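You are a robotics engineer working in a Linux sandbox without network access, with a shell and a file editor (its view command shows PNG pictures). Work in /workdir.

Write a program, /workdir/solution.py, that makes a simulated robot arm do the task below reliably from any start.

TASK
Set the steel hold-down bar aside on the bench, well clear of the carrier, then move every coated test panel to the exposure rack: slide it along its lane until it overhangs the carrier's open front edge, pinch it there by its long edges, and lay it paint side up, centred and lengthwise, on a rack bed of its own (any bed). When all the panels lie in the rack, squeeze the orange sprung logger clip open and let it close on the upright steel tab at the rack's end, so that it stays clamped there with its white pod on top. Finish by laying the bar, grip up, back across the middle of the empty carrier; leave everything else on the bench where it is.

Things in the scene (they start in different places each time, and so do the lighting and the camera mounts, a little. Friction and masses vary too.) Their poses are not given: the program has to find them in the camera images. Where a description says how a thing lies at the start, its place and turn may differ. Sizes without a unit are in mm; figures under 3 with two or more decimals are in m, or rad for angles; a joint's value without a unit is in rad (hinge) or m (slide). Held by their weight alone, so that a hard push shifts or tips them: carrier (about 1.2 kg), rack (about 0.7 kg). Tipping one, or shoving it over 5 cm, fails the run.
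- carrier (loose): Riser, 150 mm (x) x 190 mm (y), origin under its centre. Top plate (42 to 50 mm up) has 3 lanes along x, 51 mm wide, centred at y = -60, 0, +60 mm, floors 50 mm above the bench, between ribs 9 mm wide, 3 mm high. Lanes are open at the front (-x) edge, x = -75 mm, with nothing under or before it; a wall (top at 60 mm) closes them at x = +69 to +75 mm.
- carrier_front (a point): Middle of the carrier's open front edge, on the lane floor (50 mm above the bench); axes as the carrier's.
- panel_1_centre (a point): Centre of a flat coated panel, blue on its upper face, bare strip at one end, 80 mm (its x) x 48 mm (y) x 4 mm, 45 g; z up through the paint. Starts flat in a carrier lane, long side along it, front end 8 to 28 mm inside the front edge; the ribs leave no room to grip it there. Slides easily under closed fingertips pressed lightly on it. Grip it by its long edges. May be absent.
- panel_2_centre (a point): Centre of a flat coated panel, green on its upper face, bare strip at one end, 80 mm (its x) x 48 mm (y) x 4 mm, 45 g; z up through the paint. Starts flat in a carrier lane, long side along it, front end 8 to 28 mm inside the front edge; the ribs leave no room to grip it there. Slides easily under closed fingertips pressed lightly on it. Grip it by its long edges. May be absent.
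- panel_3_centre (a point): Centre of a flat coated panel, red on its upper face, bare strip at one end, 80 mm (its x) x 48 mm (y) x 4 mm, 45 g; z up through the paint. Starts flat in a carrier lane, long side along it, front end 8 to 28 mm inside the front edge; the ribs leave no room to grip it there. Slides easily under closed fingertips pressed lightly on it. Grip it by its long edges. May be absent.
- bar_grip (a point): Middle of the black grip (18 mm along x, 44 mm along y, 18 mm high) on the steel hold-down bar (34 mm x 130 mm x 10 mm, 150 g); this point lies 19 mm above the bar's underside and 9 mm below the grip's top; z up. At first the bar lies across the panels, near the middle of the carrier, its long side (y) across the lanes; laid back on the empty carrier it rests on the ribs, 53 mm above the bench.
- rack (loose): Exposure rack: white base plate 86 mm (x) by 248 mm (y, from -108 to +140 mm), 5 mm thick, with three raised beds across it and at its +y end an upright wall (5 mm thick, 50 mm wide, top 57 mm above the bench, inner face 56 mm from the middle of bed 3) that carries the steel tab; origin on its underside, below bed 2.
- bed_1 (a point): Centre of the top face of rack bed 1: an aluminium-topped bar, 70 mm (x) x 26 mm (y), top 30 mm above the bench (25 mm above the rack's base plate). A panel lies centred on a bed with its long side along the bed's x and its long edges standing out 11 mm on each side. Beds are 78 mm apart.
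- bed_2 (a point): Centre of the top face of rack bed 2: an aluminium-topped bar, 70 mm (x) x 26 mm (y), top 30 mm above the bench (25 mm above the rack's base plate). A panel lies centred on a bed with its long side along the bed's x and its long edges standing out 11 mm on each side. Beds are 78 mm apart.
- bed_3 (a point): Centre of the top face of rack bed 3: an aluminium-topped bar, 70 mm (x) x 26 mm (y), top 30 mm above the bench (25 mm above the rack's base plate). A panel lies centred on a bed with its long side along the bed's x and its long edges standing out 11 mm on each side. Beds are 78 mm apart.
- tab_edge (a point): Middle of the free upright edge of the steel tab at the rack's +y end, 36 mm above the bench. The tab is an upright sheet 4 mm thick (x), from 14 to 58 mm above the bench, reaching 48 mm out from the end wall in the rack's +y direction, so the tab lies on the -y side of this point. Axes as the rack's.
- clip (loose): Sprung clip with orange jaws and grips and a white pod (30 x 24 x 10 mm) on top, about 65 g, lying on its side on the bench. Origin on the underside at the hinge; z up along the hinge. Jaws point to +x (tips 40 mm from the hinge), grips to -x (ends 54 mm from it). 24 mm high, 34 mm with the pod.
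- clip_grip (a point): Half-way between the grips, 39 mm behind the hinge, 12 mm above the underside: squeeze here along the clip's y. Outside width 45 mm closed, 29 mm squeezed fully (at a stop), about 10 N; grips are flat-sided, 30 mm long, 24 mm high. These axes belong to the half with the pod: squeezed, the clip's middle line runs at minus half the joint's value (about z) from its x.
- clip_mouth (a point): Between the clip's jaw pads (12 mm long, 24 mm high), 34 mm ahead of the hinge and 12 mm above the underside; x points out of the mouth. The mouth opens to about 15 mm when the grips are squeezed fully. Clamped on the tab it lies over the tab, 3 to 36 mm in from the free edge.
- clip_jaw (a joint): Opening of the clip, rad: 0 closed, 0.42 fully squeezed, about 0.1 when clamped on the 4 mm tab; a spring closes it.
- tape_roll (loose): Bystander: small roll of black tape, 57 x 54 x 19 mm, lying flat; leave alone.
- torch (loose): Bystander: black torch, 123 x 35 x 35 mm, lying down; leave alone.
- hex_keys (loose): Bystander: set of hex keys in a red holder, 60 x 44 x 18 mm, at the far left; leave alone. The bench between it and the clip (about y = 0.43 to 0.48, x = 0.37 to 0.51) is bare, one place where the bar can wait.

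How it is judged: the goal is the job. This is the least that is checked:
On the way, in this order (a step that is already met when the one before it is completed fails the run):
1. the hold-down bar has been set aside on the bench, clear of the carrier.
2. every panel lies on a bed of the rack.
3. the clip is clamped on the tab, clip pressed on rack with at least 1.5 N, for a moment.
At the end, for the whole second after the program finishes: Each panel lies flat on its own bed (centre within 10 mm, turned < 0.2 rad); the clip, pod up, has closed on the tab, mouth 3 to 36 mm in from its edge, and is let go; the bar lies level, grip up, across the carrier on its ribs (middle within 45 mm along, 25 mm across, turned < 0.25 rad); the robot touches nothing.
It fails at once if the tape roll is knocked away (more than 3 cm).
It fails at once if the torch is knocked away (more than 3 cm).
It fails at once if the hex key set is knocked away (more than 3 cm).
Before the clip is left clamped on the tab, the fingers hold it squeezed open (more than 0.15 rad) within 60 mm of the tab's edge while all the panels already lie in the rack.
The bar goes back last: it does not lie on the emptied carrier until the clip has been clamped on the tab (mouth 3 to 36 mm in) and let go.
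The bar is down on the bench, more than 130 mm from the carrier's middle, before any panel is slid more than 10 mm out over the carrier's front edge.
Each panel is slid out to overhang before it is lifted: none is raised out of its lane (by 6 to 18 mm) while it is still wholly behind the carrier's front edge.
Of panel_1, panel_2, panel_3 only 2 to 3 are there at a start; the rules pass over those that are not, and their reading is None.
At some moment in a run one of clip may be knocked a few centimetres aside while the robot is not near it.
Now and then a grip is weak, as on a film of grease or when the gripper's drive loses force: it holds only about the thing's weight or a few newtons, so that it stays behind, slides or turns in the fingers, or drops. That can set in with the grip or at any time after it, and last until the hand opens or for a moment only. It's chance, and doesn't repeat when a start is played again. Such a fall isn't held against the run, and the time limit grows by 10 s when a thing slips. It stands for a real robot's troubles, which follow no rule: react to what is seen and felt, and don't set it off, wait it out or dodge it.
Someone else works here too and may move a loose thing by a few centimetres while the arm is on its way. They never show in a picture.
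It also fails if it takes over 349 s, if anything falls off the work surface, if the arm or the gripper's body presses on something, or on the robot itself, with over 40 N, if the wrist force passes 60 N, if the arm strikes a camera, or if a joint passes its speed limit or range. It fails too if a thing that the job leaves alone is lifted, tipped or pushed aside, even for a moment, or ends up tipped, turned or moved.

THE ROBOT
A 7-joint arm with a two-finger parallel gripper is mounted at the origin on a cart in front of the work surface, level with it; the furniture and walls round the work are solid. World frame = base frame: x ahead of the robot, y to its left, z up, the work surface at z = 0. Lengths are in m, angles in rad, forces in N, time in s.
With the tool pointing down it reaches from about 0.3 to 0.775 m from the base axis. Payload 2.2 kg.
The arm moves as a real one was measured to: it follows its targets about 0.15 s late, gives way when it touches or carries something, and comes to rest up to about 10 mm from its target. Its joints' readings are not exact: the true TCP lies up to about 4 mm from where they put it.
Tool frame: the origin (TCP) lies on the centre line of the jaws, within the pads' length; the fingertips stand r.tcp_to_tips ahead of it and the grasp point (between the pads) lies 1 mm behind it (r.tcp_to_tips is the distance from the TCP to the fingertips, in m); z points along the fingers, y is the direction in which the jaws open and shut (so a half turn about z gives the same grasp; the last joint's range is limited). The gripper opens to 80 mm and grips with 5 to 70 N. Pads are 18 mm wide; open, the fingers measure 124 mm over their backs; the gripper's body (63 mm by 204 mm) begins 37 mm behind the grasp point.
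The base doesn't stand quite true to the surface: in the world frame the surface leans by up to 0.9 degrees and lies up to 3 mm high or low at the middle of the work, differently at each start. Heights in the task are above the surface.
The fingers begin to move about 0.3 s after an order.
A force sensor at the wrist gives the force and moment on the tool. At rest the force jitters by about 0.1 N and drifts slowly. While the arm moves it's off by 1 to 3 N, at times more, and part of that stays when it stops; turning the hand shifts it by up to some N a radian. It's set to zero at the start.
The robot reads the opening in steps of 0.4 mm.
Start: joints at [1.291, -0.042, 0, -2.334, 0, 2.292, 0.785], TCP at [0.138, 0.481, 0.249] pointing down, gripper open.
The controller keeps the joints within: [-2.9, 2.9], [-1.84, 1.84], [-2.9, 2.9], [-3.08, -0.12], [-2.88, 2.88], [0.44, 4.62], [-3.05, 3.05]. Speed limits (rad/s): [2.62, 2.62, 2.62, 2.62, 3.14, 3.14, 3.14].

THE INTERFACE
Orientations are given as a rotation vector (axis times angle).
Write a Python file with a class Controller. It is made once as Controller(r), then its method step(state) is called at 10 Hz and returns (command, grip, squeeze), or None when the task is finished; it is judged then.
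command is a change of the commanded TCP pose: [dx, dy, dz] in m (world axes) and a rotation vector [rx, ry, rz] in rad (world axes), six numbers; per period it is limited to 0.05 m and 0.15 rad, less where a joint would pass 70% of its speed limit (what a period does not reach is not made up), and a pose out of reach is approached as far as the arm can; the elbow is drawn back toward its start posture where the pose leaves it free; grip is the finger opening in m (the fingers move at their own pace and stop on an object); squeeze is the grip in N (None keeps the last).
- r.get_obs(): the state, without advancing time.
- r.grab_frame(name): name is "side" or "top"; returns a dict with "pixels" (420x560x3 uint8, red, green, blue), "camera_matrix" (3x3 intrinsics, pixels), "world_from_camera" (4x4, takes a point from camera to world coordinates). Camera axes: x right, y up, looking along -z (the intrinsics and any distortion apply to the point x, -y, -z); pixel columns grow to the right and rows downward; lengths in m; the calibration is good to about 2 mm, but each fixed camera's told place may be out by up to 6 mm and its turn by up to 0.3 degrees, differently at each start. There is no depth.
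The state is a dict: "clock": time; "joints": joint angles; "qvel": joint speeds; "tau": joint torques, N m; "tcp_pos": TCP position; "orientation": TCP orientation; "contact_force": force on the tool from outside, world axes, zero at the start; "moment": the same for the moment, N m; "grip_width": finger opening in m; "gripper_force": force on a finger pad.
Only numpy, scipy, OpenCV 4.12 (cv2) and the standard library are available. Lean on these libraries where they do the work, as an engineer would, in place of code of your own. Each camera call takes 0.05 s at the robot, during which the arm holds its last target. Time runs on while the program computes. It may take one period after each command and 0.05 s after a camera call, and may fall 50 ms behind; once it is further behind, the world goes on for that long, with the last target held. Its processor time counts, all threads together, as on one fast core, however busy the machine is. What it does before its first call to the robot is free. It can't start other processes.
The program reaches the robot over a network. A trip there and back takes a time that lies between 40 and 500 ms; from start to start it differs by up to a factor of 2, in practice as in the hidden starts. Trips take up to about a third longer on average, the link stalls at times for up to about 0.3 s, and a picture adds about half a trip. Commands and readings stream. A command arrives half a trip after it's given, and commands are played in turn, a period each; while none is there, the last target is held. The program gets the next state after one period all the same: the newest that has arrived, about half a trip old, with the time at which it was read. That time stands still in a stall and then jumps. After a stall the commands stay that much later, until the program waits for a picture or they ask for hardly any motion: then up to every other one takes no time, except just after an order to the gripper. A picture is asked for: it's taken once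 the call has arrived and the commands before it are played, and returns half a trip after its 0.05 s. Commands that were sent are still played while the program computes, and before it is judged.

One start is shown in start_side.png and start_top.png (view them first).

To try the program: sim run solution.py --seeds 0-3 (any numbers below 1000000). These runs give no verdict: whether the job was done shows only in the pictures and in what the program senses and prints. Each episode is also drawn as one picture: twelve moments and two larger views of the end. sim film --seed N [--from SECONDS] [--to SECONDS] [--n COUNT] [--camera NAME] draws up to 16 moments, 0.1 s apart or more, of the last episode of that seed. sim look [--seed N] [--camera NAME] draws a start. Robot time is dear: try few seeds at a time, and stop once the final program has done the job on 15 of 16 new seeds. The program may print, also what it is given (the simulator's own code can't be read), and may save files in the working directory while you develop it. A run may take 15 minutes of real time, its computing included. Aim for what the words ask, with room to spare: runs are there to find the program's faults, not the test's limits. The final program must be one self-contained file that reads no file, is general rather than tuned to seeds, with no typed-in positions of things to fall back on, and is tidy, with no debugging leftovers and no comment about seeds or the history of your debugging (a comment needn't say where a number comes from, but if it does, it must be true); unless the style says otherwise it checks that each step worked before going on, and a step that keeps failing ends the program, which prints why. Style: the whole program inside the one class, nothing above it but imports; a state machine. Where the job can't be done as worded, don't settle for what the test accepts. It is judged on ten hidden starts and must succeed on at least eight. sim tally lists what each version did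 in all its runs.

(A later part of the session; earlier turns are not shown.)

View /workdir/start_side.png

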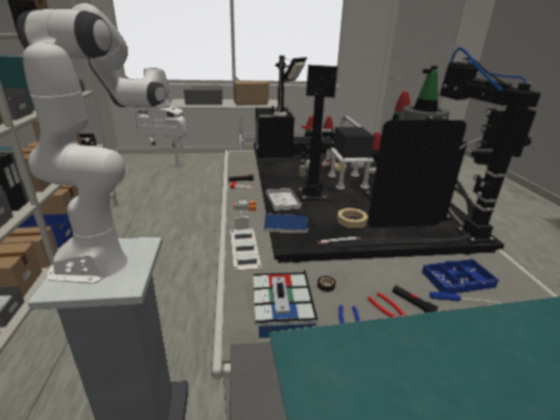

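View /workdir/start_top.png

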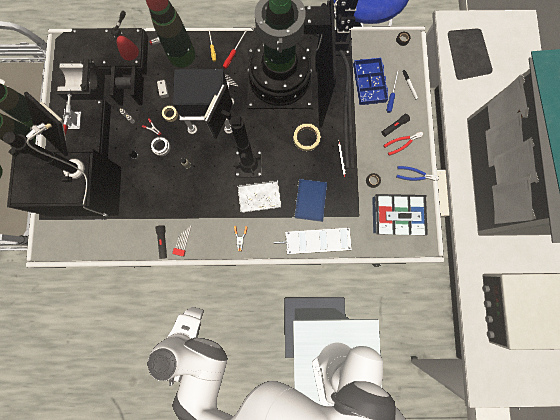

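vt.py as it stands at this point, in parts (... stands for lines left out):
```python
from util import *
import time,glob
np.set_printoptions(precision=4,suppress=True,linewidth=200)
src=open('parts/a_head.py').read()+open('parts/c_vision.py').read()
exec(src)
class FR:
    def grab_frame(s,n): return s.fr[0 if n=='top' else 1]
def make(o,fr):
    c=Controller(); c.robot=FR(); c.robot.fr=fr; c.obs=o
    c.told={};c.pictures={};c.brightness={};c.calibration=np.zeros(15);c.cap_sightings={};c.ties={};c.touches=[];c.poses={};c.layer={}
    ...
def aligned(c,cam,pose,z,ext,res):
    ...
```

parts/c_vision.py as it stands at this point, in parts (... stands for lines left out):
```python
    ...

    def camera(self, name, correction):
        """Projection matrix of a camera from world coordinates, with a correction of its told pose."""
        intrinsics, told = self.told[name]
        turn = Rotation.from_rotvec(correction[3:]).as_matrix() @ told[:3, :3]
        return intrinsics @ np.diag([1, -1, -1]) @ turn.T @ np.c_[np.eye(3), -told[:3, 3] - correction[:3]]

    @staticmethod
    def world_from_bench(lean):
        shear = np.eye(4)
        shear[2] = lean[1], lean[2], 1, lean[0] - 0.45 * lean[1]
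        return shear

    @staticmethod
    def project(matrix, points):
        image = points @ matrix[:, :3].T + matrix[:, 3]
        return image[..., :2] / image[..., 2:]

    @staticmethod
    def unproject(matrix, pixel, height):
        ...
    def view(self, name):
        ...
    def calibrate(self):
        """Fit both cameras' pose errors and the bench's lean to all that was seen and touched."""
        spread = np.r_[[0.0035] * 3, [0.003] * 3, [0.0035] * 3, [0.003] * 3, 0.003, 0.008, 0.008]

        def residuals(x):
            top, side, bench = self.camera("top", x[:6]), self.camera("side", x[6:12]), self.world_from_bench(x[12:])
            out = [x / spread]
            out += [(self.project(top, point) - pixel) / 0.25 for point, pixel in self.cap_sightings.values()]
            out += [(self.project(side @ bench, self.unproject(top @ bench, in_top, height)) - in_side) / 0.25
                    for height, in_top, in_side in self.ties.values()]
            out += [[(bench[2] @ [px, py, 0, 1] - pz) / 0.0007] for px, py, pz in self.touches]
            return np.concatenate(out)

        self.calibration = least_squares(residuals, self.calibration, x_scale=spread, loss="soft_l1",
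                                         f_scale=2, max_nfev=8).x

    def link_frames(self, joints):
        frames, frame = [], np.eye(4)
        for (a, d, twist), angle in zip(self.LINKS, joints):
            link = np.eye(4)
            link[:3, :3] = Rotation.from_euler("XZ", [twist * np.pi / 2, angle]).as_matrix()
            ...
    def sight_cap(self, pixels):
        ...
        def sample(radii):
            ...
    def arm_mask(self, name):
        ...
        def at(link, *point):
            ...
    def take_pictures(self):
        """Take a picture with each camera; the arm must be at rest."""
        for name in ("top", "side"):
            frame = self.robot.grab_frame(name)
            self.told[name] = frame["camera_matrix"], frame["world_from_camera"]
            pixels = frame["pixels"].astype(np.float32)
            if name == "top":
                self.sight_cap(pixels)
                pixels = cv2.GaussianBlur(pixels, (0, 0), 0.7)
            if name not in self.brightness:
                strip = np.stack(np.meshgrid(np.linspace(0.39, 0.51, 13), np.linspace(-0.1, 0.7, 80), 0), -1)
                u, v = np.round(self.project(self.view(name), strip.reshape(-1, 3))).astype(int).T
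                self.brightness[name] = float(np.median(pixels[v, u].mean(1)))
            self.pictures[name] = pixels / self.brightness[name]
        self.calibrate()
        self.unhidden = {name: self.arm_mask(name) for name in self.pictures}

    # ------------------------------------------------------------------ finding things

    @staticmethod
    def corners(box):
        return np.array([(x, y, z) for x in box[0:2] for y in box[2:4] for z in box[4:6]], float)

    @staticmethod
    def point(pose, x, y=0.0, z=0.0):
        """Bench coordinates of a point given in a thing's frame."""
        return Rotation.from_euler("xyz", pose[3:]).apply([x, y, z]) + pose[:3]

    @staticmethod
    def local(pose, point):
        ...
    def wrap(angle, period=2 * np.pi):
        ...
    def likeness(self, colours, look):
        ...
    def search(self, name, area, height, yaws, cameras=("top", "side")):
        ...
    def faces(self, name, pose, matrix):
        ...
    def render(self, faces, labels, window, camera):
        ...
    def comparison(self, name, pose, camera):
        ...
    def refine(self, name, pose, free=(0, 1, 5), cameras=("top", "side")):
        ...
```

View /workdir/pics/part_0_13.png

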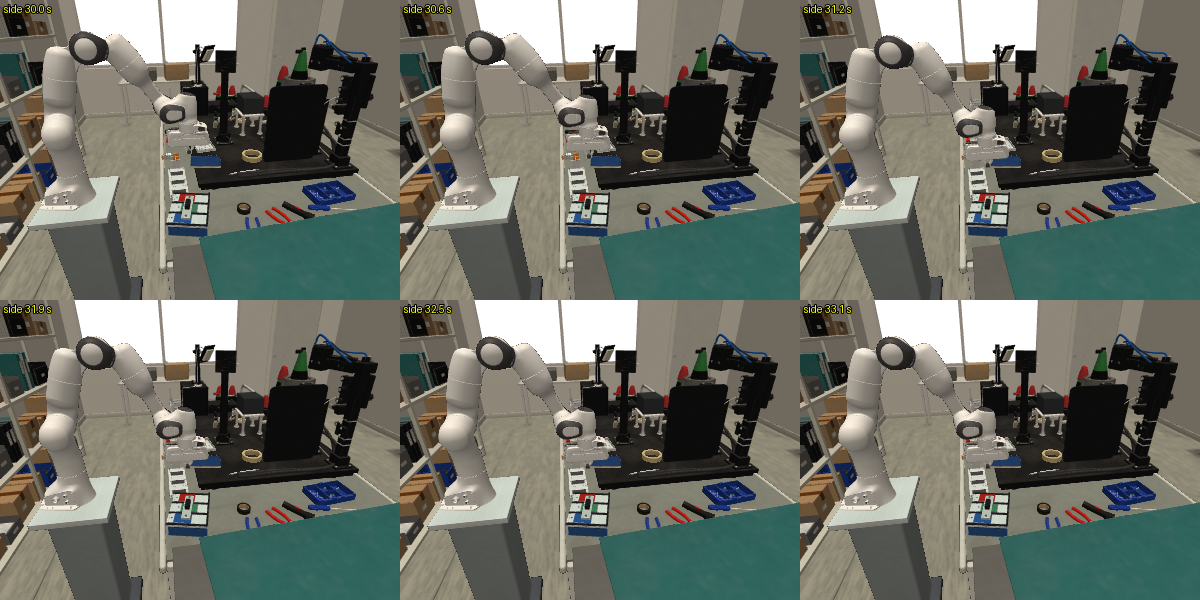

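```bash
cd /workdir; python3 - <<'E'
h=open('parts/a_head.py').read()
h+='''    # Built-in furniture behind the work strip that the hand must clear: x0, x1, y0, y1, top.
    FURNITURE = ((0.533, 1.5, -0.095, 1.3, 0.069), (0.547, 0.7, 0.19, 0.37, 0.087), (0.512, 0.7, 0.04, 0.155, 0.081))
    STRIP = ((0.392, 0.518), (0.0, 0.62))       # the bench between its front rim and that furniture
    LOOKOUT = np.array([0.27, 0.40, 0.20, 0, 0, 0.6])  # from here the arm hides nothing

    TRAVEL_HEIGHT = 0.125
    OVERHANG = 0.031        # how far a panel is slid out; it would tip at 0.040
    PINCH = 0.017           # from the carrier's front edge to the middle of the pads
    MOUTH_HEIGHT, MOUTH_DEPTH = 0.043, 0.018
    MAX_VISITS = 5          # tries of one step on one thing
    TIME_LIMIT = 345

    def __init__(self, r):
        self.robot = r
        self.obs = r.get_obs()
        self.boxes = {name: self.build_boxes(name) for name in self.SHAPES}

        self.told, self.pictures, self.brightness, self.unhidden = {}, {}, {}, {}
        self.calibration = np.zeros(15)     # top camera (6), side camera (6), bench height and slopes (3)
        self.cap_sightings, self.ties, self.touches = {}, {}, []
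        self.poses, self.layer, self.clutter = {}, {}, None

        self.sent = self.obs["tcp_pos"].copy(), Rotation.from_rotvec(self.obs["orientation"])
        self.goal = self.hand_in_world()
        self.trim = np.zeros(6)
        self.recent_goals, self.recent_trims = deque(maxlen=6), deque(maxlen=5)
        self.pressing = False
        self.opening, self.squeeze = 0.08, 20.0

        self.held = None        # (name, grip point in the thing's frame, turn of the hand, width)
        self.subject = None     # the thing being worked on
        self.bar_aside = False
        self.visits = {}
        self.state = "find_things"
        self.activity = self.state_find_things()

    def step(self, state):
        self.obs = state
        while self.state is not None:
            try:
                self.watch()
                next(self.activity)
                return self.command(), self.opening, self.squeeze
            except StopIteration as finished:
                self.enter(finished.value)
            except self.Failed as failure:
                print(f"{state['clock']:.1f} s, {self.state} ({self.subject}): {failure}")
                self.enter("recover")
        return None

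    def enter(self, state):
        """Switch to a state; None ends the program, as does a step that keeps failing."""
        step = state, self.subject
        self.visits[step] = self.visits.get(step, 0) + 1
        if state != "survey" and self.visits[step] > self.MAX_VISITS * (2 if state == "recover" else 1):
            print(f"Giving up: {self.state} keeps failing ({self.subject}).")
            state = None
        elif state and self.obs["clock"] > self.TIME_LIMIT:
            print(f"Giving up: out of time before {state}.")
            state = None
        self.state = state
        if state:
            self.activity = getattr(self, "state_" + state)()

    def watch(self):
        """Break off the current state on a collision or when the held thing is gone."""
        if self.state == "recover":
            return
        if np.linalg.norm(self.obs["contact_force"]) > 24:
            self.goal, self.trim = self.hand_in_world(), np.zeros(6)
            raise self.Failed("the hand ran into something")
        if self.held and not self.holding():
            raise self.Failed("it slipped out of the fingers")

'''
open('parts/a_head.py','w').write(h)
v=open('parts/c_vision.py').read()
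v=v.replace('''            out += [[(bench[2] @ [px, py, 0, 1] - pz) / 0.0007] for px, py, pz in self.touches]''','''            out += [[(bench[2] @ [px, py, 0, 1] - pz) / doubt] for px, py, pz, doubt in self.touches]''')
v=v.replace('''        self.calibration = least_squares(residuals, self.calibration, x_scale=spread, loss="soft_l1",
                                         f_scale=2, max_nfev=8).x
''','''        pixels = {name: self.project(self.view("top"), pose[:3]) for name, pose in self.poses.items()}
        self.calibration = least_squares(residuals, self.calibration, x_scale=spread, loss="soft_l1",
                                         f_scale=2, max_nfev=8).x
        for name, pose in self.poses.items():
            pose[:3] = self.unproject(self.view("top"), pixels[name], pose[2])
''')
v=v.replace('''            if name == "top":
                self.sight_cap''','''            if name == "top":
                self.obs = self.robot.get_obs()
                self.sight_cap''')
v=v.replace('''for name in self.pictures}

''','''for name in self.pictures}
        self.map_clutter()

    def map_clutter(self):
        """Note, in 2 mm cells, where the strip is not bare bench; what the arm hides is kept."""
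        cells = np.stack(np.meshgrid(*(np.arange(*span, 0.002) for span in self.STRIP), 0.01, indexing="ij"), -1)[:, :, 0]
        uv = self.project(self.view("top"), cells).astype(np.float32)
        colours = cv2.remap(self.pictures["top"], uv, None, cv2.INTER_LINEAR)
        seen = cv2.remap(self.unhidden["top"].view(np.uint8), uv, None, cv2.INTER_NEAREST) > 0
        if self.clutter is None:
            self.clutter, self.bench_colour = np.ones(seen.shape, bool), np.median(colours[seen], axis=0)
        self.clutter[seen] = np.abs(colours[seen] - self.bench_colour).max(1) > 0.18

''',1)
v=v.replace('''    @staticmethod
    def point(''','''    def build_boxes(self, name, opening=0.0):
        """Corners of a thing's boxes in its own frame; the clip's halves swing by half its opening each."""
        halves = (-1, 1, -1, 1, -1, 1, -1, 1, 1) if name == "clip" else [0] * len(self.SHAPES[name])
        return np.array([Rotation.from_euler("z", sum(box[7:]) + half * opening / 2).apply(self.corners(box) / 1000)
                         for box, half in zip(self.SHAPES[name], halves)])

    @staticmethod
    def point(''')
v=v.replace("(-1, 1, -1, 1, -1, 1, -1, 1, 1)","(1, -1, 1, -1, -1, 1, -1, 1, 1)")
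v+='''    def seen_from_top(self, name):
        """The share of a thing's corners that the arm does not hide from the top camera."""
        corners = self.point(self.poses[name], *self.boxes[name].reshape(-1, 3).T)
        u, v = np.round(self.project(self.view("top"), corners)).astype(int).T
        return self.unhidden["top"][v, u].mean()

    @staticmethod
    def around(point, reach):
        return (point[0] - reach, point[0] + reach), (point[1] - reach, point[1] + reach)

    def track(self, name, reach=0.065):
        """Update the pose of a level thing that is near where it was; False if it is not there."""
        old = self.poses[name]
        swing = 0.8 if name == "clip" else 0.4
        score, found = self.search(name, self.around(old, reach), old[2], old[5] + np.arange(-swing, swing + 0.01, 0.08))
        if score < (0.4 if name == "carrier" else 0.5):
            return False
        near = np.linalg.norm(found[:2] - old[:2]) < 0.006 and abs(found[5] - old[5]) < 0.1
        new = self.refine(name, old if near else found)
        # The blurred side view reveals a move, but does not improve on an earlier view from the top.
        unmoved = np.linalg.norm(new[:2] - old[:2]) < 0.004 and abs(new[5] - old[5]) < 0.07
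        if not unmoved or name in self.PANELS or self.seen_from_top(name) > 0.7:
            self.poses[name] = new
        return True

    def find_anywhere(self, name):
        """Look for a thing that may have fallen anywhere, at any height and tilt; False if it is not seen."""
        yaws = np.arange(0, np.pi if name == "bar" else 2 * np.pi, 0.12)
        score, found = self.search(name, self.WORK_AREA, 0.02, yaws, ("top",))
        if score < 0.35:
            return False
        pixel = self.project(self.view("top"), found[:3])
        tries = [self.search(name, self.around(self.unproject(self.view("top"), pixel, height), 0.004), height,
                             [found[5]], ("side",)) for height in np.arange(0, 0.061, 0.006)]
        pose = self.refine(name, max(tries, key=lambda result: result[0])[1], range(6))
        pose = self.refine(name, pose, range(6))
        if np.abs(pose[3:5]).max() < 0.12:
            pose[3:5] = 0
            supports = np.array([0, 0.005, 0.030, 0.054 if name == "bar" else 0.050])
            pose = self.refine(name, pose, (0, 1, 2, 5))
            if np.abs(supports - pose[2]).min() < 0.004:
                pose[2] = supports[np.abs(supports - pose[2]).argmin()]
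                pose = self.refine(name, pose)
        self.poses[name] = pose
        return True

    def find_panels_in_lanes(self):
        carrier = self.poses["carrier"]
        for name in self.PANELS:
            if name not in self.poses:
                score, found = self.search(name, self.around(carrier, 0.085), 0.05, [carrier[5]])
                if score > 0.27 and self.lane_of(found) is not None:
                    self.poses[name] = self.refine(name, found, cameras=("top",))

    def tie_cameras(self):
        """Calibrate the side camera on things that both cameras see well."""
        for name, marks in (("carrier", [(0, 0, 0.05)]), ("rack", [(0, -0.078, 0.03), (0, 0.13, 0.03)]), ("clip", [(0, 0, 0.024)])):
            top = self.poses[name] = self.refine(name, self.poses[name], cameras=("top",))
            _, side = self.search(name, self.around(top, 0.025), 0.0, [top[5]], ("side",))
            side = self.refine(name, side, (0, 1) if name == "clip" else (0, 1, 5), ("side",))
            for mark in marks:
                self.ties[name, mark] = (mark[2], self.project(self.view("top"), self.point(top, *mark)),
                                         self.project(self.view("side"), self.point(side, *mark)))
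        self.calibrate()

'''
v=v.replace("apply([x, y, z]) + pose[:3]","apply(np.transpose([x, y, z])) + pose[:3]")
open('parts/c_vision.py','w').write(v)
E
cat > parts/b_states.py <<'E'
    # ------------------------------------------------------------------ states

    def state_find_things(self):
        self.take_pictures()
        for name, swing in (("carrier", 0.7), ("rack", 0.6), ("clip", np.pi), ("bar", 0.7)):
            area, height = (self.around(self.poses["carrier"], 0.06), 0.054) if name == "bar" else (self.WORK_AREA, 0.0)
            score, pose = self.search(name, area, height, np.arange(-swing, swing, 0.1 if name == "clip" else 0.05))
            if score < 0.5:
                print(f"Giving up: the {name} is not to be seen.")
                return None
            self.poses[name] = self.refine(name, pose, cameras=("top",))
        self.find_panels_in_lanes()
        self.tie_cameras()
        self.opening = 0.0
        for y in (0.38, 0.08):      # show the wrist's cap to the top camera along the strip
            yield from self.move(np.array([0.43, y, self.TRAVEL_HEIGHT, 0, 0, 1.2]))
            yield from self.look()
        return "survey"

    def state_survey(self):
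        """See where everything is and choose the next step."""
        yield from self.look()
        if [name for name in list(self.poses) if not self.check_on(name)]:
            yield from self.travel(self.LOOKOUT)
            yield from self.look()
            for name in list(self.poses):
                if not self.check_on(name) and not self.find_anywhere(name):
                    self.subject = name
                    raise self.Failed("it is not to be seen")
        self.find_panels_in_lanes()

        carrier, bar = self.poses["carrier"], self.poses["bar"]
        waiting = [name for name in self.PANELS if name in self.poses and self.bed_of(self.poses[name]) is None]
        if not waiting and self.clip_is_clamped():
            if self.bar_is_home():
                print(f"Done at {self.obs['clock']:.1f} s.")
                return None
            self.subject = "bar"
            return "pick_bar"
        self.bar_aside = bar[2] < 0.004 and np.linalg.norm(bar[:2] - carrier[:2]) > 0.2 and (
            self.local(self.poses["rack"], bar)[1] > 0.25)
        if not self.bar_aside:
            self.subject = "bar"
            return "pick_bar"
        if not waiting:
            self.subject = "clip"
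            return "pick_clip"
        # Panels out of their lanes come first, then the lane nearest the rack.
        self.subject = max(waiting, key=lambda name: 1 if self.lane_of(self.poses[name]) is None else self.lane_of(self.poses[name]))
        panel = self.poses[self.subject]
        return "slide_panel" if self.lane_of(panel) is not None and self.overhang(panel) < 0.025 else "pick_panel"

    def state_pick_bar(self):
        if not self.touches:
            yield from self.measure_height("bar", 0.028)
        self.opening = 0.046
        yield from self.hover(lambda: self.best_grip("bar", [((0, 0, 0.022), np.pi / 2, 0.046)])[0], 0.04, ["bar"])
        yield from self.grasp("bar", *self.best_grip("bar", [((0, 0, 0.022), np.pi / 2, 0.046)])[1:3], 0.018, 45)
        return self.placing_state()

    def state_park_bar(self):
        spot = self.bare_spot("bar", [np.array([0.447, y, 0, 0, 0, np.pi / 2 + turn])
                                      for y in np.arange(0.30, 0.56, 0.004) for turn in (0, -0.15, 0.15, -0.3, 0.3)], 0.46)
        yield from self.carry_bar(spot)
        yield from self.put_down(spot, 0.036)
        return "survey"

    def state_return_bar(self):
        def home():
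            return self.poses["carrier"] + (0, 0, 0.053, 0, 0, 0)

        yield from self.carry_bar(home())
        yield from self.hover(lambda: self.hand_to_place(home()), 0.03, ["carrier"])
        yield from self.put_down(home(), 0.04)
        return "survey"

    def state_slide_panel(self):
        name = self.subject

        def press_point():
            carrier, panel = self.poses["carrier"], self.poses[name]
            if self.lane_of(panel) is None:
                raise self.Failed("it has left its lane")
            x = max(self.local(carrier, panel)[0] + 0.012, -0.06)
            return self.hand_for(carrier, (x, self.lane_of(panel), 0.054 + self.robot.tcp_to_tips), 0)

        self.opening = 0.0
        yield from self.hover(press_point, 0.045, ["carrier", name])
        distance = self.OVERHANG - self.overhang(self.poses[name])
        yaw = self.poses["carrier"][5]
        outward = -np.array([np.cos(yaw), np.sin(yaw)])
        unloaded = yield from self.touch_down(press_point(), 0.005, relax=False)
        self.note_touch(0.054 + self.robot.tcp_to_tips, 0.0007)
        yield from self.drag(outward, distance, unloaded)
        self.poses[name][:2] += outward * distance
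        yield from self.rise(0.02)
        return "pick_panel"

    def state_pick_panel(self):
        name = self.subject

        def grip():
            carrier, panel = self.poses["carrier"], self.poses[name]
            lane = self.lane_of(panel)
            if lane is None:
                return self.best_grip(name, [((x, 0, max(0.003, 0.009 - panel[2])), 0, 0.062)
                                             for x in (0, -0.012, 0.012, -0.024, 0.024, -0.032, 0.032)])
            panel[:2] = self.point(carrier, self.local(carrier, panel)[0], lane)[:2]
            panel[5] = carrier[5]
            at = (self.overhang(panel) - 0.04 - min(self.PINCH, self.overhang(panel) - 0.011), 0, 0.003)
            return self.hand_for(panel, at, 0), at, 0, 0.068

        self.opening = grip()[3]
        yield from self.hover(lambda: grip()[0], 0.045, ["carrier", name])
        if self.lane_of(self.poses[name]) is not None and self.overhang(self.poses[name]) < 0.025:
            return "slide_panel"
        yield from self.grasp(name, *grip()[1:3], 0.048, 40)
        return "lay_panel"

    def state_lay_panel(self):
        name = self.subject
        others = [self.local(self.poses["rack"], self.poses[other]) for other in self.PANELS
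                  if other in self.poses and other != name]
        beds = [y for y in self.BEDS[:len(others) + 1] if not any(abs(at[0]) < 0.07 and abs(at[1] - y) < 0.04 for at in others)]
        beds = beds or [max(self.BEDS, key=lambda y: min(np.hypot(at[0], at[1] - y) for at in others))]

        def on_bed():
            rack = self.poses["rack"]
            return np.r_[self.point(rack, 0, beds[-1], 0.03), 0, 0, rack[5]]

        yield from self.hover(lambda: self.hand_to_place(on_bed()), 0.035, ["rack"], 0.074)
        yield from self.put_down(on_bed(), 0.058)
        return "survey"

    def state_pick_clip(self):
        def grip():
            return self.best_grip("clip", [((-0.039, 0, 0.023), np.pi, 0.064)], either_way=False, needed=False)

        yield from self.measure_height("clip", 0.034)
        if grip() is None:
            return "shift_clip"
        self.opening = 0.064
        yield from self.hover(lambda: self.hand_for(self.poses["clip"], (-0.039, 0, 0.023), np.pi), 0.035, ["clip"])
        if grip() is None:
            return "shift_clip"
        yield from self.grasp("clip", *grip()[1:3], 0.029, 45)
        return "clamp_clip"

    def state_shift_clip(self):
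        """Lift the clip by its pod to a spot where the hand has room to squeeze it."""
        def grip():
            return self.best_grip("clip", [((0.001, 0, 0.035), side + skew, 0.05)
                                           for skew in (0, 0.3, -0.3) for side in (0, np.pi / 2)])

        self.opening = 0.05
        yield from self.hover(lambda: grip()[0], 0.035, ["clip"])
        _, at, turn, _ = grip()
        lengthwise = abs(np.cos(turn)) < 0.7
        spot = self.clip_spot()
        yield from self.grasp("clip", at, turn, 0.030 if lengthwise else 0.024, 30)
        self.held = "clip", self.held[1], np.round(turn / (np.pi / 2)) * np.pi / 2, self.held[3]
        yield from self.travel(self.hand_to_place(spot) + (0, 0, 0.03, 0, 0, 0), 0.1)
        yield from self.put_down(spot, 0.046)
        return "survey"

    def state_clamp_clip(self):
        sideways = 0.0

        def hand_at(depth):
            rack = self.poses["rack"]
            hinge = self.point(rack, sideways, 0.187 - depth + 0.034, self.MOUTH_HEIGHT - 0.012)
            return self.hand_to_place(np.r_[hinge, 0, 0, rack[5] - np.pi / 2])

        yield from self.hover(lambda: hand_at(-0.024), 0.036, ["rack"], 0.09)
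        if (yield from self.feel(hand_at(-0.024), 0.03)):
            raise self.Failed("no room in front of the tab")
        yield from self.settle()
        yield from self.hover(lambda: hand_at(-0.024), 0, ["rack"])
        sideways = -self.clip_offset()
        yield from self.move(hand_at(-0.012), 0.04)
        yield from self.settle()
        if (yield from self.feel(hand_at(self.MOUTH_DEPTH), 0.015, 2.0)):
            yield from self.move(hand_at(-0.024), 0.04)
            raise self.Failed("the jaws ran into the tab")
        yield from self.settle(0.002)
        self.poses["clip"] = self.held_pose()
        yield from self.release(0.062)
        self.boxes["clip"] = self.build_boxes("clip", 0.1)
        yield from self.rise(0.07)
        return "survey"

    def state_recover(self):
        """Back off after a failed step, then carry on from what is held and seen."""
        self.pressing = False
        self.goal = self.hand_in_world()
        yield from self.wait(5)
        if self.held and self.holding() and self.visits.get((self.placing_state(), self.subject), 0) < 4:
            yield from self.rise(0.02)
            if self.holding():
                return self.placing_state()
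        if self.held:
            self.poses[self.held[0]] = self.held_pose()
            if self.obs["grip_width"] > 0.01:
                yield from self.feel(np.r_[self.hand()[:2], 0.008, self.hand()[3:]], 0.02)
        if self.obs["grip_width"] > 0.01:
            yield from self.release(min(self.obs["grip_width"] + (0.03 if self.subject == "clip" else 0.012), 0.08))
        self.held = None
        self.boxes["clip"] = self.build_boxes("clip")
        yield from self.travel(self.LOOKOUT)
        yield from self.look()
        for name in ("carrier", "rack"):
            self.track(name)
        if self.subject:
            self.find_anywhere(self.subject)
        return "survey"

    # ------------------------------------------------------------------ how the job stands

    def check_on(self, name):
        """Update a thing's pose from the latest pictures; False if it has to be searched for."""
        pose = self.poses[name]
        if name in self.PANELS and not self.bar_aside and self.lane_of(pose) is not None:
            self.track(name)    # the bar may hide most of it
            return True
        return self.track(name)

    def lane_of(self, panel):
        """The y of the carrier's lane that a panel lies in, or None."""
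        carrier = self.poses["carrier"]
        x, y, z = self.local(carrier, panel)
        lane = min(self.LANES, key=lambda middle: abs(middle - y))
        lies_in = abs(y - lane) < 0.008 and -0.08 < x < 0.035 and abs(z - 0.05) < 0.003
        return lane if lies_in and abs(self.wrap(panel[5] - carrier[5])) < 0.15 else None

    def overhang(self, panel):
        return -0.075 - (self.local(self.poses["carrier"], panel)[0] - 0.04)

    def bed_of(self, panel):
        """The y of the bed that a panel lies on properly, or None."""
        rack = self.poses["rack"]
        x, y, z = self.local(rack, panel)
        bed = min(self.BEDS, key=lambda middle: abs(middle - y))
        lies_on = np.hypot(x, y - bed) < 0.0065 and abs(z - 0.03) < 0.004 and not panel[3:5].any()
        return bed if lies_on and abs(self.wrap(panel[5] - rack[5], np.pi)) < 0.13 else None

    def clip_is_clamped(self):
        x, y, z = self.local(self.poses["rack"], self.point(self.poses["clip"], 0.034, 0, 0.012))
        return abs(x) < 0.005 and 0.007 < 0.187 - y < 0.032 and z > 0.025

    def bar_is_home(self):
        carrier, bar = self.poses["carrier"], self.poses["bar"]
        x, y, z = self.local(carrier, bar)
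        return (abs(x) < 0.025 and abs(y) < 0.015 and abs(z - 0.053) < 0.004 and not bar[3:5].any()
                and abs(self.wrap(bar[5] - carrier[5], np.pi)) < 0.15)

    def placing_state(self):
        """The state that puts the held thing where it belongs."""
        if self.subject == "bar":
            racked = all(self.bed_of(self.poses[name]) is not None for name in self.PANELS if name in self.poses)
            return "return_bar" if racked and self.clip_is_clamped() else "park_bar"
        return "clamp_clip" if self.subject == "clip" else "lay_panel"

    def clip_offset(self):
        """How far, along the rack's x, the side camera sees the held clip from where the arm says it is."""
        expected = self.held_pose()
        seen = self.refine("clip", expected, (0, 1), ("side",))
        rack = self.refine("rack", self.poses["rack"], cameras=("side",))
        return self.local(rack, seen)[0] - self.local(self.poses["rack"], expected)[0]

    # ------------------------------------------------------------------ planning

    def hand_for(self, pose, at, turn):
        """The hand's pose at a point of a thing, turned about the thing's z; yaw suits the last joint's range."""
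        position = self.point(pose, *at)
        angles = (Rotation.from_euler("xyz", pose[3:]) * Rotation.from_euler("z", turn)).as_euler("xyz")
        angles[2] = self.neutral_yaw(position) + self.wrap(angles[2] - self.neutral_yaw(position))
        return np.r_[position, angles]

    @staticmethod
    def neutral_yaw(position):
        """The hand's yaw at which the last joint is in the middle of its range."""
        return np.arctan2(position[1], position[0]) + np.pi / 4

    def turnable(self, hand):
        return abs(hand[5] - self.neutral_yaw(hand)) < 2.6

    def hand_to_place(self, pose):
        """The hand's pose that brings the held thing to a pose; the bar and the panels may lie either way round."""
        name, at, turn, _ = self.held
        options = [self.hand_for(pose + (0, 0, 0, 0, 0, half), at, turn) for half in ((0,) if name == "clip" else (0, np.pi))]
        return min(options, key=lambda hand: abs(hand[5] - self.goal[5]) + 10 * (not self.turnable(hand)))

    def held_pose(self):
        """Where the held thing is, going by the arm."""
        _, at, turn, _ = self.held
        hand = self.hand()
        rotation = Rotation.from_euler("xyz", hand[3:]) * Rotation.from_euler("z", -turn)
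        return np.r_[hand[:3] - rotation.apply(at), 0, 0, rotation.as_euler("xyz")[2]]

    def headroom(self, hand, opening, ignore):
        """How far the hand, at a pose, stays above the furniture and the other things."""
        body = [(x, y, 0.038) for x in (-0.024, 0, 0.024) for y in np.linspace(-0.102, 0.102, 19)]
        fingers = [(x, side * (opening / 2 + y), z) for x in (-0.009, 0, 0.009) for side in (-1, 1)
                   for y, z in ((0, -0.008), (0.008, -0.008), (0.014, 0.012), (0.02, 0.028))]
        points = self.point(hand, *np.transpose(body + fingers))
        solids = [(points, block) for block in self.FURNITURE]
        for name, pose in self.poses.items():
            if name != ignore:
                solids += [(self.local(pose, points), np.array([*box[:4], box[5]]) / 1000) for box in self.SHAPES[name]]
        room = 1.0
        for spots, (x0, x1, y0, y1, top) in solids:
            over = ((spots[:, :2] > (x0 - 0.003, y0 - 0.003)) & (spots[:, :2] < (x1 + 0.003, y1 + 0.003))).all(1)
            room = min(room, (spots[over, 2] - top).min(initial=1.0))
        return room

    def best_grip(self, name, options, either_way=True, needed=True):
        """The first of some grips (point, turn, opening) that the hand has room for: (hand, point, turn, opening)."""
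        for at, turn, opening in options:
            grips = [(self.hand_for(self.poses[name], at, turn + half), at, turn + half, opening)
                     for half in ((0, np.pi) if either_way else (0,))]
            grips = [grip for grip in grips if self.turnable(grip[0]) and self.headroom(grip[0], opening, name) > 0.002]
            if grips:
                return min(grips, key=lambda grip: abs(grip[0][5] - self.goal[5]))
        if needed:
            raise self.Failed("the hand has no room to grip it")
        return None

    def bare_spot(self, name, candidates, preferred_y):
        """Of some poses, the one that leaves a thing most bare bench around it, near a preferred y."""
        origin = np.array([self.STRIP[0][0], self.STRIP[1][0]])
        bare = (~self.clutter).astype(np.uint8)
        if name == "clip":
            own = self.point(self.poses[name], *self.boxes[name].reshape(-1, 3).T)
            outline = cv2.convexHull(np.round((own[:, :2] - origin) / 0.002).astype(np.int32)[:, ::-1].copy())
            cv2.polylines(cv2.fillConvexPoly(bare, outline, 1), [outline], True, 1, 7)
        distance = cv2.distanceTransform(bare, cv2.DIST_L2, 5) * 0.002
        low, high = self.boxes[name].min((0, 1)), self.boxes[name].max((0, 1))
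        footprint = np.array([(x, y, 0) for x in np.linspace(low[0], high[0], 9) for y in np.linspace(low[1], high[1], 9)])

        def margin(pose):
            cells = (self.point(pose, *footprint.T)[:, :2] - origin) / 0.002
            return map_coordinates(distance, cells.T, order=1, mode="nearest").min()

        spot = max(candidates, key=lambda pose: min(margin(pose), 0.04) - 0.04 * abs(pose[1] - preferred_y), default=None)
        if spot is None or margin(spot) < 0.003:
            raise self.Failed("there is no bare bench to put it on")
        return spot

    def clip_spot(self):
        """A bare spot near the clip where the hand can squeeze it."""
        tab = self.point(self.poses["rack"], 0, 0.187)
        candidates = [np.array([x, y, 0, 0, 0, yaw]) for y in np.arange(tab[1] + 0.04, 0.52, 0.012)
                      for x, yaw in ((0.435, np.pi), (0.425, np.pi + 0.5), (0.42, 1.5 * np.pi))]
        roomy = [pose for pose in candidates
                 if self.headroom(self.hand_for(pose, (-0.039, 0, 0.023), np.pi), 0.076, "clip") > 0.002]
        return self.bare_spot("clip", roomy, self.poses["clip"][1])

    # ------------------------------------------------------------------ handling

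    def look(self):
        """Let the arm come to rest and take pictures."""
        yield from self.wait(4)
        for _ in range(12):
            before = self.obs["tcp_pos"]
            yield
            if np.linalg.norm(self.obs["tcp_pos"] - before) < 0.001 and np.abs(self.obs["qvel"]).max() < 0.06:
                break
        self.take_pictures()
        if self.held:
            self.poses[self.held[0]] = self.held_pose()

    def hover(self, target, height, names, travel_height=TRAVEL_HEIGHT):
        """Go to a height above a target pose of the hand, and follow it until the things it depends on keep still."""
        for _ in range(3):
            aim = target()
            yield from self.travel(aim + (0, 0, height, 0, 0, 0), travel_height)
            yield from self.look()
            for name in names:
                if not self.track(name):
                    raise self.Failed(f"the {name} is not where it was")
            change = target() - aim
            if np.linalg.norm(change[:3]) < 0.008 and abs(change[5]) < 0.15:
                return
        raise self.Failed("the target does not keep still")

    def measure_height(self, name, top):
        """Touch the top of a thing with closed fingers to learn the bench's height there."""
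        def target():
            pose = self.poses[name]
            turn = np.pi / 2 if name == "bar" else -pose[5]
            return self.hand_for(pose, (0, 0, top + self.robot.tcp_to_tips), turn)

        self.opening = 0.0
        yield from self.hover(target, 0.04, [name])
        yield from self.touch_down(target(), 0.013 if name == "bar" else 0.009)
        self.note_touch(target()[2], 0.0007)
        yield from self.rise(0.025)

    def note_touch(self, height, doubt):
        """Note that the TCP, as it is now, is at a known height above the bench."""
        self.touches.append((*(self.obs["tcp_pos"] - (0, 0, height)), doubt))
        self.calibrate()

    def touch_down(self, hand, tolerance, relax=True):
        """Lower the hand until it meets something at about a pose's height; returns the force before that."""
        if (yield from self.feel(hand + (0, 0, tolerance + 0.004, 0, 0, 0), 0.04, 4.0)):
            raise self.Failed("something is in the way")
        yield from self.settle(0.002)
        unloaded = self.obs["contact_force"].copy()
        if not (yield from self.feel(hand - (0, 0, tolerance + 0.008, 0, 0, 0), 0.012, 2.0, relax)):
            raise self.Failed("nothing was met")
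        if abs(self.hand()[2] - hand[2]) > tolerance:
            raise self.Failed(f"contact came {1000 * (self.hand()[2] - hand[2]):.0f} mm off the expected height")
        return unloaded

    def drag(self, direction, distance, unloaded):
        """Move the fingertips along a level direction while pressing down lightly."""
        start, origin = self.obs["tcp_pos"][:2].copy(), self.goal[:2].copy()
        end = origin + direction * (distance + (start - origin) @ direction)
        ticks = int(distance / 0.003) + 4
        for tick in range(1, ticks + 20):
            force = self.obs["contact_force"] - unloaded
            if abs(force[:2] @ direction) > 7:
                raise self.Failed("the panel is stuck")
            self.goal[:2] = origin + (end - origin) * self.ease(tick / ticks)
            self.goal[2] += np.clip(0.00012 * (force[2] - 4.0), -0.0006, 0.001)
            yield
            if (self.obs["tcp_pos"][:2] - start) @ direction > distance - 0.0015:
                break

    def grasp(self, name, at, turn, width, squeeze):
        """Lower the open hand over a point of a thing, close it, check the width and lift."""
        hand = self.hand_for(self.poses[name], at, turn)
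        yield from self.fingers(self.opening)
        blocked = yield from self.feel(hand + (0, 0, 0.02, 0, 0, 0), 0.05, 4.0)
        if not blocked:
            yield from self.settle(0.002)
            blocked = yield from self.feel(hand, 0.02, 2.5)
        if not blocked:
            yield from self.settle()
        if self.hand()[2] - hand[2] > 0.004:
            raise self.Failed("the fingers landed on something")
        self.pressing, self.squeeze = True, squeeze
        yield from self.fingers(0.0)
        if abs(self.obs["grip_width"] - width) > 0.003:
            raise self.Failed(f"the fingers closed to {1000 * self.obs['grip_width']:.1f} mm, not {1000 * width:.0f} mm")
        # The jaws centre the thing; along the pads it stays where it was.
        jaws = np.array([-np.sin(turn), np.cos(turn), 0])
        actual = self.local(self.poses[name], self.hand())
        self.held = name, actual - jaws * (jaws @ (actual - at)), turn, width
        if name == "clip" and at[0] < -0.02:
            self.boxes["clip"] = self.build_boxes("clip", 0.42)
        yield from self.rise(0.02)

    def holding(self):
        return abs(self.obs["grip_width"] - self.held[3]) < 0.004

    def carry_bar(self, pose):
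        """Carry the bar along the middle of the strip, lengthwise, to above a pose."""
        start, end = self.hand(), self.hand_to_place(pose) + (0, 0, 0.03, 0, 0, 0)
        if abs(end[1] - start[1]) > 0.3:
            yaw = min((-np.pi / 2, np.pi / 2), key=lambda option: abs(option - start[5]))
            yaw = yaw if yaw > 0 else np.pi / 2
            ways = [np.array([0.45, y, 0.115, 0, 0, yaw]) for y in ((-0.08, 0.3) if end[1] > start[1] else (0.3, -0.08))]
            yield from self.move(np.r_[start[:2], 0.115, 0, 0, self.goal[5]])
            yield from self.move(*ways, np.r_[end[:2], 0.115, end[3:]])
        yield from self.travel(end, 0.115)

    def put_down(self, pose, opening):
        """Lower the held thing onto its place, let go and lift the hand."""
        hand = self.hand_to_place(pose)
        yield from self.touch_down(hand, 0.012 if len(self.touches) < 2 else 0.006)
        self.note_touch(hand[2], 0.002)
        self.poses[self.held[0]] = self.held_pose()
        self.poses[self.held[0]][2] = pose[2]
        yield from self.release(opening)
        yield from self.rise(self.TRAVEL_HEIGHT - self.hand()[2])

    def release(self, opening):
        self.held, self.pressing = None, True
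        yield from self.fingers(opening)

    def fingers(self, opening):
        """Order an opening and wait until the fingers have reached it or stopped on something."""
        self.opening = opening
        widths = deque(maxlen=4)
        for tick in range(35):
            widths.append(self.obs["grip_width"])
            if abs(widths[-1] - opening) < 0.0012 or (tick > 11 and np.ptp(widths) < 0.0005):
                return
            yield

    # ------------------------------------------------------------------ arm motion

    def hand_in_world(self):
        rotation = Rotation.from_rotvec(self.obs["orientation"]) * Rotation.from_euler("x", np.pi)
        pose = np.r_[self.obs["tcp_pos"], rotation.as_euler("xyz")]
        pose[5] = self.neutral_yaw(pose) + self.wrap(pose[5] - self.neutral_yaw(pose))
        return pose

    def bench_level(self, pose):
        """What turns a pose over the bench into one in the world, when added to it."""
        return np.eye(6)[2] * (self.world_from_bench(self.calibration[12:])[2] @ [pose[0], pose[1], 0, 1])

    def hand(self):
        """The hand's measured pose over the bench; all angles 0 is pointing down with the jaws along y."""
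        pose = self.hand_in_world()
        return pose - self.bench_level(pose)

    def command(self):
        """The step toward the goal, with a slowly learnt trim that takes out the arm's sag and friction."""
        turn = Rotation.from_euler("xyz", self.goal[3:]) * Rotation.from_euler("x", np.pi)
        self.recent_goals.append((self.goal[:3].copy(), turn))
        self.recent_trims.append(self.trim.copy())
        oldest, oldest_turn = self.recent_goals[0]
        slow = np.linalg.norm(oldest - self.goal[:3]) < 0.03 and (oldest_turn * turn.inv()).magnitude() < 0.1
        if slow and np.linalg.norm(self.obs["contact_force"]) < 12:
            # The readings lag, so they are held against the nearest recent goal, less the trim still on its way.
            actual = Rotation.from_rotvec(self.obs["orientation"]).inv()
            error = np.r_[min((position - self.obs["tcp_pos"] for position, _ in self.recent_goals), key=np.linalg.norm),
                          min(((rotation * actual).as_rotvec() for _, rotation in self.recent_goals), key=np.linalg.norm)]
            error -= self.trim - self.recent_trims[0]
            if self.pressing:
                error[2] = 0
            limit = np.repeat([0.004, 0.02], 3)
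            self.trim = np.clip(self.trim + 0.4 * np.clip(error, -limit, limit), -3.5 * limit, 3.5 * limit)
        position, rotation = self.sent
        shift = self.goal[:3] + self.trim[:3] - position
        spin = (Rotation.from_rotvec(self.trim[3:]) * turn * rotation.inv()).as_rotvec()
        shift *= min(1, 0.045 / (np.linalg.norm(shift) + 1e-9))
        spin *= min(1, 0.14 / (np.linalg.norm(spin) + 1e-9))
        self.sent = position + shift, Rotation.from_rotvec(spin) * rotation
        return np.r_[shift, spin]

    @staticmethod
    def ease(share):
        share = min(share, 1.0)
        return share * share * (3 - 2 * share)

    @staticmethod
    def wait(ticks):
        for _ in range(ticks):
            yield

    def move(self, *hands, speed=0.2):
        """Move the goal smoothly through some poses of the hand."""
        self.pressing = False
        path = np.array([self.goal] + [hand + self.bench_level(hand) for hand in hands])
        legs = np.diff(path, axis=0)
        times = np.r_[0, np.cumsum(1e-6 + np.maximum(np.linalg.norm(legs[:, :3], axis=1) / speed,
                                                     np.linalg.norm(legs[:, 3:], axis=1) / 0.8))]
        ticks = int(10 * times[-1]) + 3
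        for tick in range(1, ticks + 1):
            self.goal = np.array([np.interp(times[-1] * self.ease(tick / ticks), times, values) for values in path.T])
            yield

    def rise(self, height):
        start = self.goal - self.bench_level(self.goal)
        yield from self.move(np.r_[start[:2], self.hand()[2] + height, start[3:]], speed=0.08)

    def travel(self, hand, height=TRAVEL_HEIGHT):
        """Go to a pose: straight if it is close, otherwise up, over at a safe height, and down."""
        start = self.goal - self.bench_level(self.goal)
        if np.linalg.norm(hand[:2] - start[:2]) > 0.04 or abs(hand[5] - start[5]) > 0.5:
            if start[2] < height - 0.004:
                yield from self.move(np.r_[start[:2], height, start[3:]], speed=0.12)
                yield from self.wait(2)
            yield from self.move(np.r_[hand[:2], max(height, hand[2]), hand[3:]])
            if hand[2] > height - 0.004:
                return
            yield from self.wait(2)
        yield from self.move(hand, speed=0.09)

    def settle(self, tolerance=0.001):
        """Wait, for a limited time, until the hand is at the goal."""
        for _ in range(20):
            error = self.hand_in_world() - self.goal
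            if np.linalg.norm(error[:3]) < tolerance and np.abs(error[3:]).max() < 12 * tolerance:
                return
            yield

    def feel(self, hand, speed, threshold=3.0, relax=True):
        """Move straight toward a pose until a force opposes it; True if one did."""
        start, end = self.goal.copy(), hand + self.bench_level(hand)
        length = np.linalg.norm(end[:3] - start[:3])
        direction = (end[:3] - start[:3]) / (length + 1e-9)
        ticks, tick, felt = int(10 * length / speed) + 1, 0, 0
        unloaded = self.obs["contact_force"].copy()
        self.pressing = speed < 0.015
        while tick < ticks + 4:
            opposing = (unloaded - self.obs["contact_force"]) @ direction
            felt = felt + 1 if opposing > threshold else 0
            if felt >= 3 or opposing > 3 * threshold:
                if relax:
                    self.goal[:3] += direction * min(0, (self.obs["tcp_pos"] - self.goal[:3]) @ direction + 0.001)
                self.pressing = True
                return True
            if not felt:
                tick += 1
                self.goal = start + (end - start) * min(tick / ticks, 1)
                unloaded += 0.1 * (self.obs["contact_force"] - unloaded) * (opposing < threshold / 2)
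            yield
        return False

E
sed -i 's/self.move(hand_at(\(-0.0[0-9]*\)), 0.04)/self.move(hand_at(\1), speed=0.04)/' parts/b_states.py
cat > devtail.py <<'E'

import pickle, os, time, traceback
Base=Controller
class Controller(Base):
    def __init__(s,r):
        s.L=[];s.P=[];s.ev=[];s.id=None;s.tlast=0
        Base.__init__(s,r)
    def say(s,*a):
        s.ev.append('%.1f '%s.obs['clock']+' '.join(str(x) for x in a))
    def enter(s,st):
        Base.enter(s,st); s.say('->',s.state,s.subject); s.dump()
    def dump(s):
        pickle.dump(dict(L=s.L,P=s.P,ev=s.ev),open('/workdir/data/run_%s.pkl'%s.id,'wb')) if s.state in (None,'recover','survey') else 0
    def take_pictures(s):
        rob=s.robot; fr=[]
        class W:
            def grab_frame(_,n): f=rob.grab_frame(n); fr.append(f); return f
            def get_obs(_): return rob.get_obs()
        s.robot=W(); Base.take_pictures(s); s.robot=rob
        if s.id is None: s.id=int(fr[0]['pixels'].sum()); print('ID',s.id)
        s.P.append(dict(obs=s.obs,fr=fr,cal=s.calibration.copy(),poses={k:v.copy() for k,v in s.poses.items()},state=s.state,held=s.held,br=dict(s.brightness),boxes=dict(s.boxes),ties=dict(s.ties),caps=dict(s.cap_sightings),touches=list(s.touches)))
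        s.say('pic',len(s.P)-1)
    def search(s,*a,**k):
        r=Base.search(s,*a,**k); s.sc=r[0]; return r
    def track(s,n,*a,**k):
        old=s.poses[n].copy(); r=Base.track(s,n,*a,**k); d=(s.poses[n]-old)*1e3
        s.say('   track',n,r,'%.2f'%s.sc,'top%.1f'%s.seen_from_top(n),d[[0,1,5]].round(1), ('rack-local',(s.local(s.poses['rack'],s.poses[n])*1e3).round(1)) if n in s.PANELS+('clip',) and s.poses[n][2]>.02 and s.poses[n][2]<.04 else ('overhang %.1f'%(1e3*s.overhang(s.poses[n])) if n in s.PANELS else '')); return r
    def find_anywhere(s,n):
        r=Base.find_anywhere(s,n); s.say('   FIND',n,r,s.poses[n].round(3)); return r
    def note_touch(s,h,d):
        s.say('   touch err %.1f'%(1e3*(s.hand()[2]-h)),s.obs['contact_force'].round(1)); Base.note_touch(s,h,d)
    def clip_offset(s):
        r=Base.clip_offset(s); s.say('   clip_offset',r); return r
    def step(s,st):
        try: r=Base.step(s,st)
        except Exception:
            traceback.print_exc(); print(traceback.format_exc()); s.state=None; r=None
        s.L.append((s.state,st,s.goal.copy(),s.trim.copy(),s.opening))
        if r is None: s.dump()
        return r
E
cat > build.sh <<'E'
cd /workdir; cat parts/a_head.py parts/b_states.py parts/c_vision.py | sed -e :a -e '/^\n*$/{$d;N;ba' -e '}' > solution.py; cat solution.py devtail.py > dev.py
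E
cat > run.sh <<'E'
cd /workdir; bash build.sh; sim run dev.py --seeds $1 | tee last.txt | tee -a all.txt
python3 - <<'P'
import re,os
t=open('/workdir/last.txt').read()
for blk in re.split(r'(?=^seed \d+:)',t,flags=re.M):
    m=re.match(r'seed (\d+):.*?ID (\d+)',blk,re.S)
    if m and os.path.exists(f'/workdir/data/run_{m[2]}.pkl'): os.rename(f'/workdir/data/run_{m[2]}.pkl',f'/workdir/data/r{m[1]}.pkl')
P
E
cat > ev.py <<'E'
import pickle,sys
d=pickle.load(open(f'/workdir/data/r{sys.argv[1]}.pkl','rb'))
a,b=(float(sys.argv[2]),float(sys.argv[3])) if len(sys.argv)>2 else (0,999)
print('\n'.join(e for e in d['ev'] if a<=float(e.split()[0])<=b))
E
time bash run.sh 0; python3 ev.py 0
```

```text
seed 0: ran (178.85 s, 4.26 s of it while the program computed)
  peaks (forces smoothed over 0.04 s; joint_speed as a share of its limit): {'wrist_N': 11.48, 'joint_speed': 0.44}; upsets: ['clip knocked at 43.5 s']
  printed:
    ID 92963363
    Done at 176.7 s.
seed 0 drawn, picture: /workdir/pics/film_18_0.png
1 run
0.2 pic 0
4.5 pic 1
8.1 pic 2
8.1 -> survey None
9.3 pic 3
9.3    track carrier True 0.99 top1.0 [0.  0.  0.6] 
9.3    track rack True 0.99 top0.5 [0. 0. 0.] 
9.3    track clip True 0.97 top1.0 [ 0.1 -0.   5.2] 
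9.3    track bar True 0.93 top1.0 [ 0.  -0.2  5.1] 
9.3    track blue True 0.67 top1.0 [-0.1 -0.   7. ] overhang -22.8
9.3    track red True 0.72 top1.0 [-0.2 -0.   6.8] overhang -23.5
9.3 -> pick_bar bar
13.4 pic 4
13.4    track bar True 0.73 top0.0 [0. 0. 0.] 
17.2    touch err 2.5 [-0.7  0.5  4.4]
19.2 pic 5
19.2    track bar True 0.70 top0.0 [0. 0. 0.] 
24.3 -> park_bar bar
33.0    touch err 2.1 [ 1.7 -2.   2.5]
35.3 -> survey bar
36.7 pic 6
36.7    track carrier True 0.99 top1.0 [-0.1  0.  -0. ] 
36.7    track rack True 0.99 top1.0 [ 0.1 -0.   0.4] 
36.7    track clip True 0.94 top0.7 [0. 0. 0.] 
36.7    track bar True 0.73 top0.1 [ -1.8   3.8 -26.8] 
36.7    track blue True 1.00 top1.0 [-0.  -0.  -1.7] overhang -22.9
36.7    track red True 0.99 top1.0 [0.  0.4 7.6] overhang -23.5
36.7 -> slide_panel red
42.6 pic 7
42.6    track carrier True 0.85 top0.0 [0. 0. 0.] 
42.6    track red True 0.78 top0.0 [-0.4  0.1 35.3] overhang -23.1
46.0    touch err 0.1 [ 1.  -2.2  4.8]
48.8 -> pick_panel red
50.6 pic 8
50.6    track carrier True 0.92 top0.6 [0. 0. 0.] 
50.6    track red True 0.90 top0.0 [-2.4  1.7 27.4] overhang 33.7
55.9 -> lay_panel red
58.6 pic 9
58.6    track rack True 0.95 top0.4 [0. 0. 0.] 
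62.9    touch err 1.5 [ 1.3 -1.7  7.1]
65.0 -> survey red
66.2 pic 10
66.2    track carrier True 0.99 top1.0 [-0.  -0.   0.1] 
66.2    track rack True 0.89 top0.3 [0. 0. 0.] 
66.2    track clip True 0.97 top1.0 [  8.6 -25.   12.6] 
66.2    track bar True 0.88 top1.0 [-1.2 -3.9 23.6] 
66.2    track blue True 1.00 top1.0 [0.  0.  0.4] overhang -22.9
66.2    track red True 0.80 top0.1 [ 1.   0.9 21.3] ('rack-local', array([ 0.7,  0.8, 30. ]))
66.2 -> slide_panel blue
70.6 pic 11
70.6    track carrier True 0.93 top0.5 [0. 0. 0.] 
70.6    track blue True 0.66 top0.0 [-0.5 -0.5 14.2] overhang -22.6
73.9    touch err 0.1 [ 1.4 -2.1  4. ]
76.5 -> pick_panel blue
78.7 pic 12
78.7    track carrier True 0.97 top0.8 [-0.1 -0.  -0.5] 
78.7    track blue True 0.92 top0.0 [-4.9  4.6  3.4] overhang 37.0
83.8 -> lay_panel blue
87.0 pic 13
87.0    track rack True 0.89 top0.6 [0. 0. 0.] 
90.6    touch err -0.4 [ 0.7 -1.8  5.4]
92.7 -> survey blue
94.3 pic 14
94.3    track carrier True 0.99 top0.8 [-0.  -0.   0.5] 
94.3    track rack True 0.84 top0.6 [0. 0. 0.] 
94.3    track clip True 0.97 top1.0 [-0.   0.2 -5.2] 
94.3    track bar True 0.91 top1.0 [ 0.  -0.1  2.6] 
94.3    track blue True 0.96 top0.1 [ 0.4  1.3 23.3] ('rack-local', array([  1.5, -76.7,  30. ]))
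94.3    track red True 0.90 top0.6 [ 0.1 -1.7 -2.8] ('rack-local', array([ 0.7, -0.9, 30. ]))
94.3 -> pick_clip clip
99.0 pic 15
99.0    track clip True 0.93 top0.0 [0. 0. 0.] 
102.5    touch err -0.0 [ 1.  -2.6  4.9]
103.1 -> shift_clip clip
107.7 pic 16
107.7    track clip True 0.84 top0.0 [0. 0. 0.] 
117.9    touch err -3.8 [ 1.9 -2.2  1.6]
120.3 -> survey clip
121.7 pic 17
121.7    track carrier True 0.99 top1.0 [ 0.  -0.  -0.2] 
121.7    track rack True 0.92 top1.0 [ 0.2 -0.3  0.8] 
121.7    track clip True 1.00 top0.0 [0. 0. 0.] 
121.7    track bar True 0.87 top0.5 [0. 0. 0.] 
121.7    track blue True 1.00 top1.0 [-0.3 -1.  -4.6] ('rack-local', array([  1. , -77.5,  30. ]))
121.7    track red True 1.00 top1.0 [ -0.4   0.6 -10.4] ('rack-local', array([ 0.2, -0. , 30. ]))
121.7 -> pick_clip clip
124.5 pic 18
124.5    track clip True 1.00 top0.0 [0. 0. 0.] 
127.8    touch err 0.4 [ 0.8 -2.5  4.1]
130.1 pic 19
130.1    track clip True 0.85 top0.0 [ 3.8  2.  -4.7] 
134.5 -> clamp_clip clip
138.7 pic 20
138.7    track rack True 0.92 top0.9 [-0.  -0.2 -0.3] 
142.5 pic 21
142.5    track rack True 0.92 top0.9 [ 0.  -0.  -0.3] 
142.5    clip_offset -0.0013759802162200717
150.4 -> survey clip
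151.5 pic 22
151.5    track carrier True 0.99 top1.0 [-0.  -0.  -0.1] 
151.5    track rack True 0.92 top0.9 [ 0.  -3.  -0.5] 
151.5    track clip False 0.49 top0.0 [0. 0. 0.] ('rack-local', array([  1.4, 207.8,  31.1]))
151.5    track bar True 0.91 top1.0 [ 0.1  0.  -0.4] 
151.5    track blue True 1.00 top1.0 [ 0.1 -3.4 -8. ] ('rack-local', array([  1.1, -77.6,  30. ]))
151.5    track red True 1.00 top1.0 [ 0.  -3.1 -3.2] ('rack-local', array([ 0.2,  0.1, 30. ]))
154.6 pic 23
154.6    track carrier True 0.99 top1.0 [-0.  -0.  -0.1] 
154.6    track rack True 0.92 top1.0 [ 0.1 -0.6 -1.3] 
154.6    track clip True 0.98 top1.0 [-1.6 -1.9 22.4] ('rack-local', array([ -0.7, 206.5,  31.1]))
154.6    track bar True 0.91 top1.0 [-0.   0.   0.8] 
154.6    track blue True 1.00 top1.0 [ 0.  -0.2 -2.5] ('rack-local', array([  1.1, -77.2,  30. ]))
154.6    track red True 1.00 top1.0 [ 0.  -0.1 -0.3] ('rack-local', array([ 0.2,  0.6, 30. ]))
154.6 -> pick_bar bar
158.7 pic 24
158.7    track bar True 0.64 top0.1 [0. 0. 0.] 
163.6 -> return_bar bar
170.8 pic 25
170.8    track carrier True 0.87 top0.4 [0. 0. 0.] 
173.9    touch err -0.9 [-1.4  0.8  4.8]
175.7 -> survey bar
176.7 pic 26
176.7    track carrier True 0.87 top0.4 [0. 0. 0.] 
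176.7    track rack True 0.91 top1.0 [ 0.1 -0.1  2.1] 
176.7    track clip True 0.95 top1.0 [-0.2  0.2 -6.5] ('rack-local', array([ -0.5, 206.8,  31.1]))
176.7    track bar True 0.78 top0.0 [0.1 4.2 2.2] 
176.7    track blue True 1.00 top1.0 [-0.3 -0.6 -3.1] ('rack-local', array([  0.5, -77.7,  30. ]))
176.7    track red True 1.00 top1.0 [-0.1 -0.3  0.5] ('rack-local', array([-0. ,  0.4, 30. ]))
176.7 -> None bar

real	2m15.905s
user	0m0.056s
sys	0m0.024s
```

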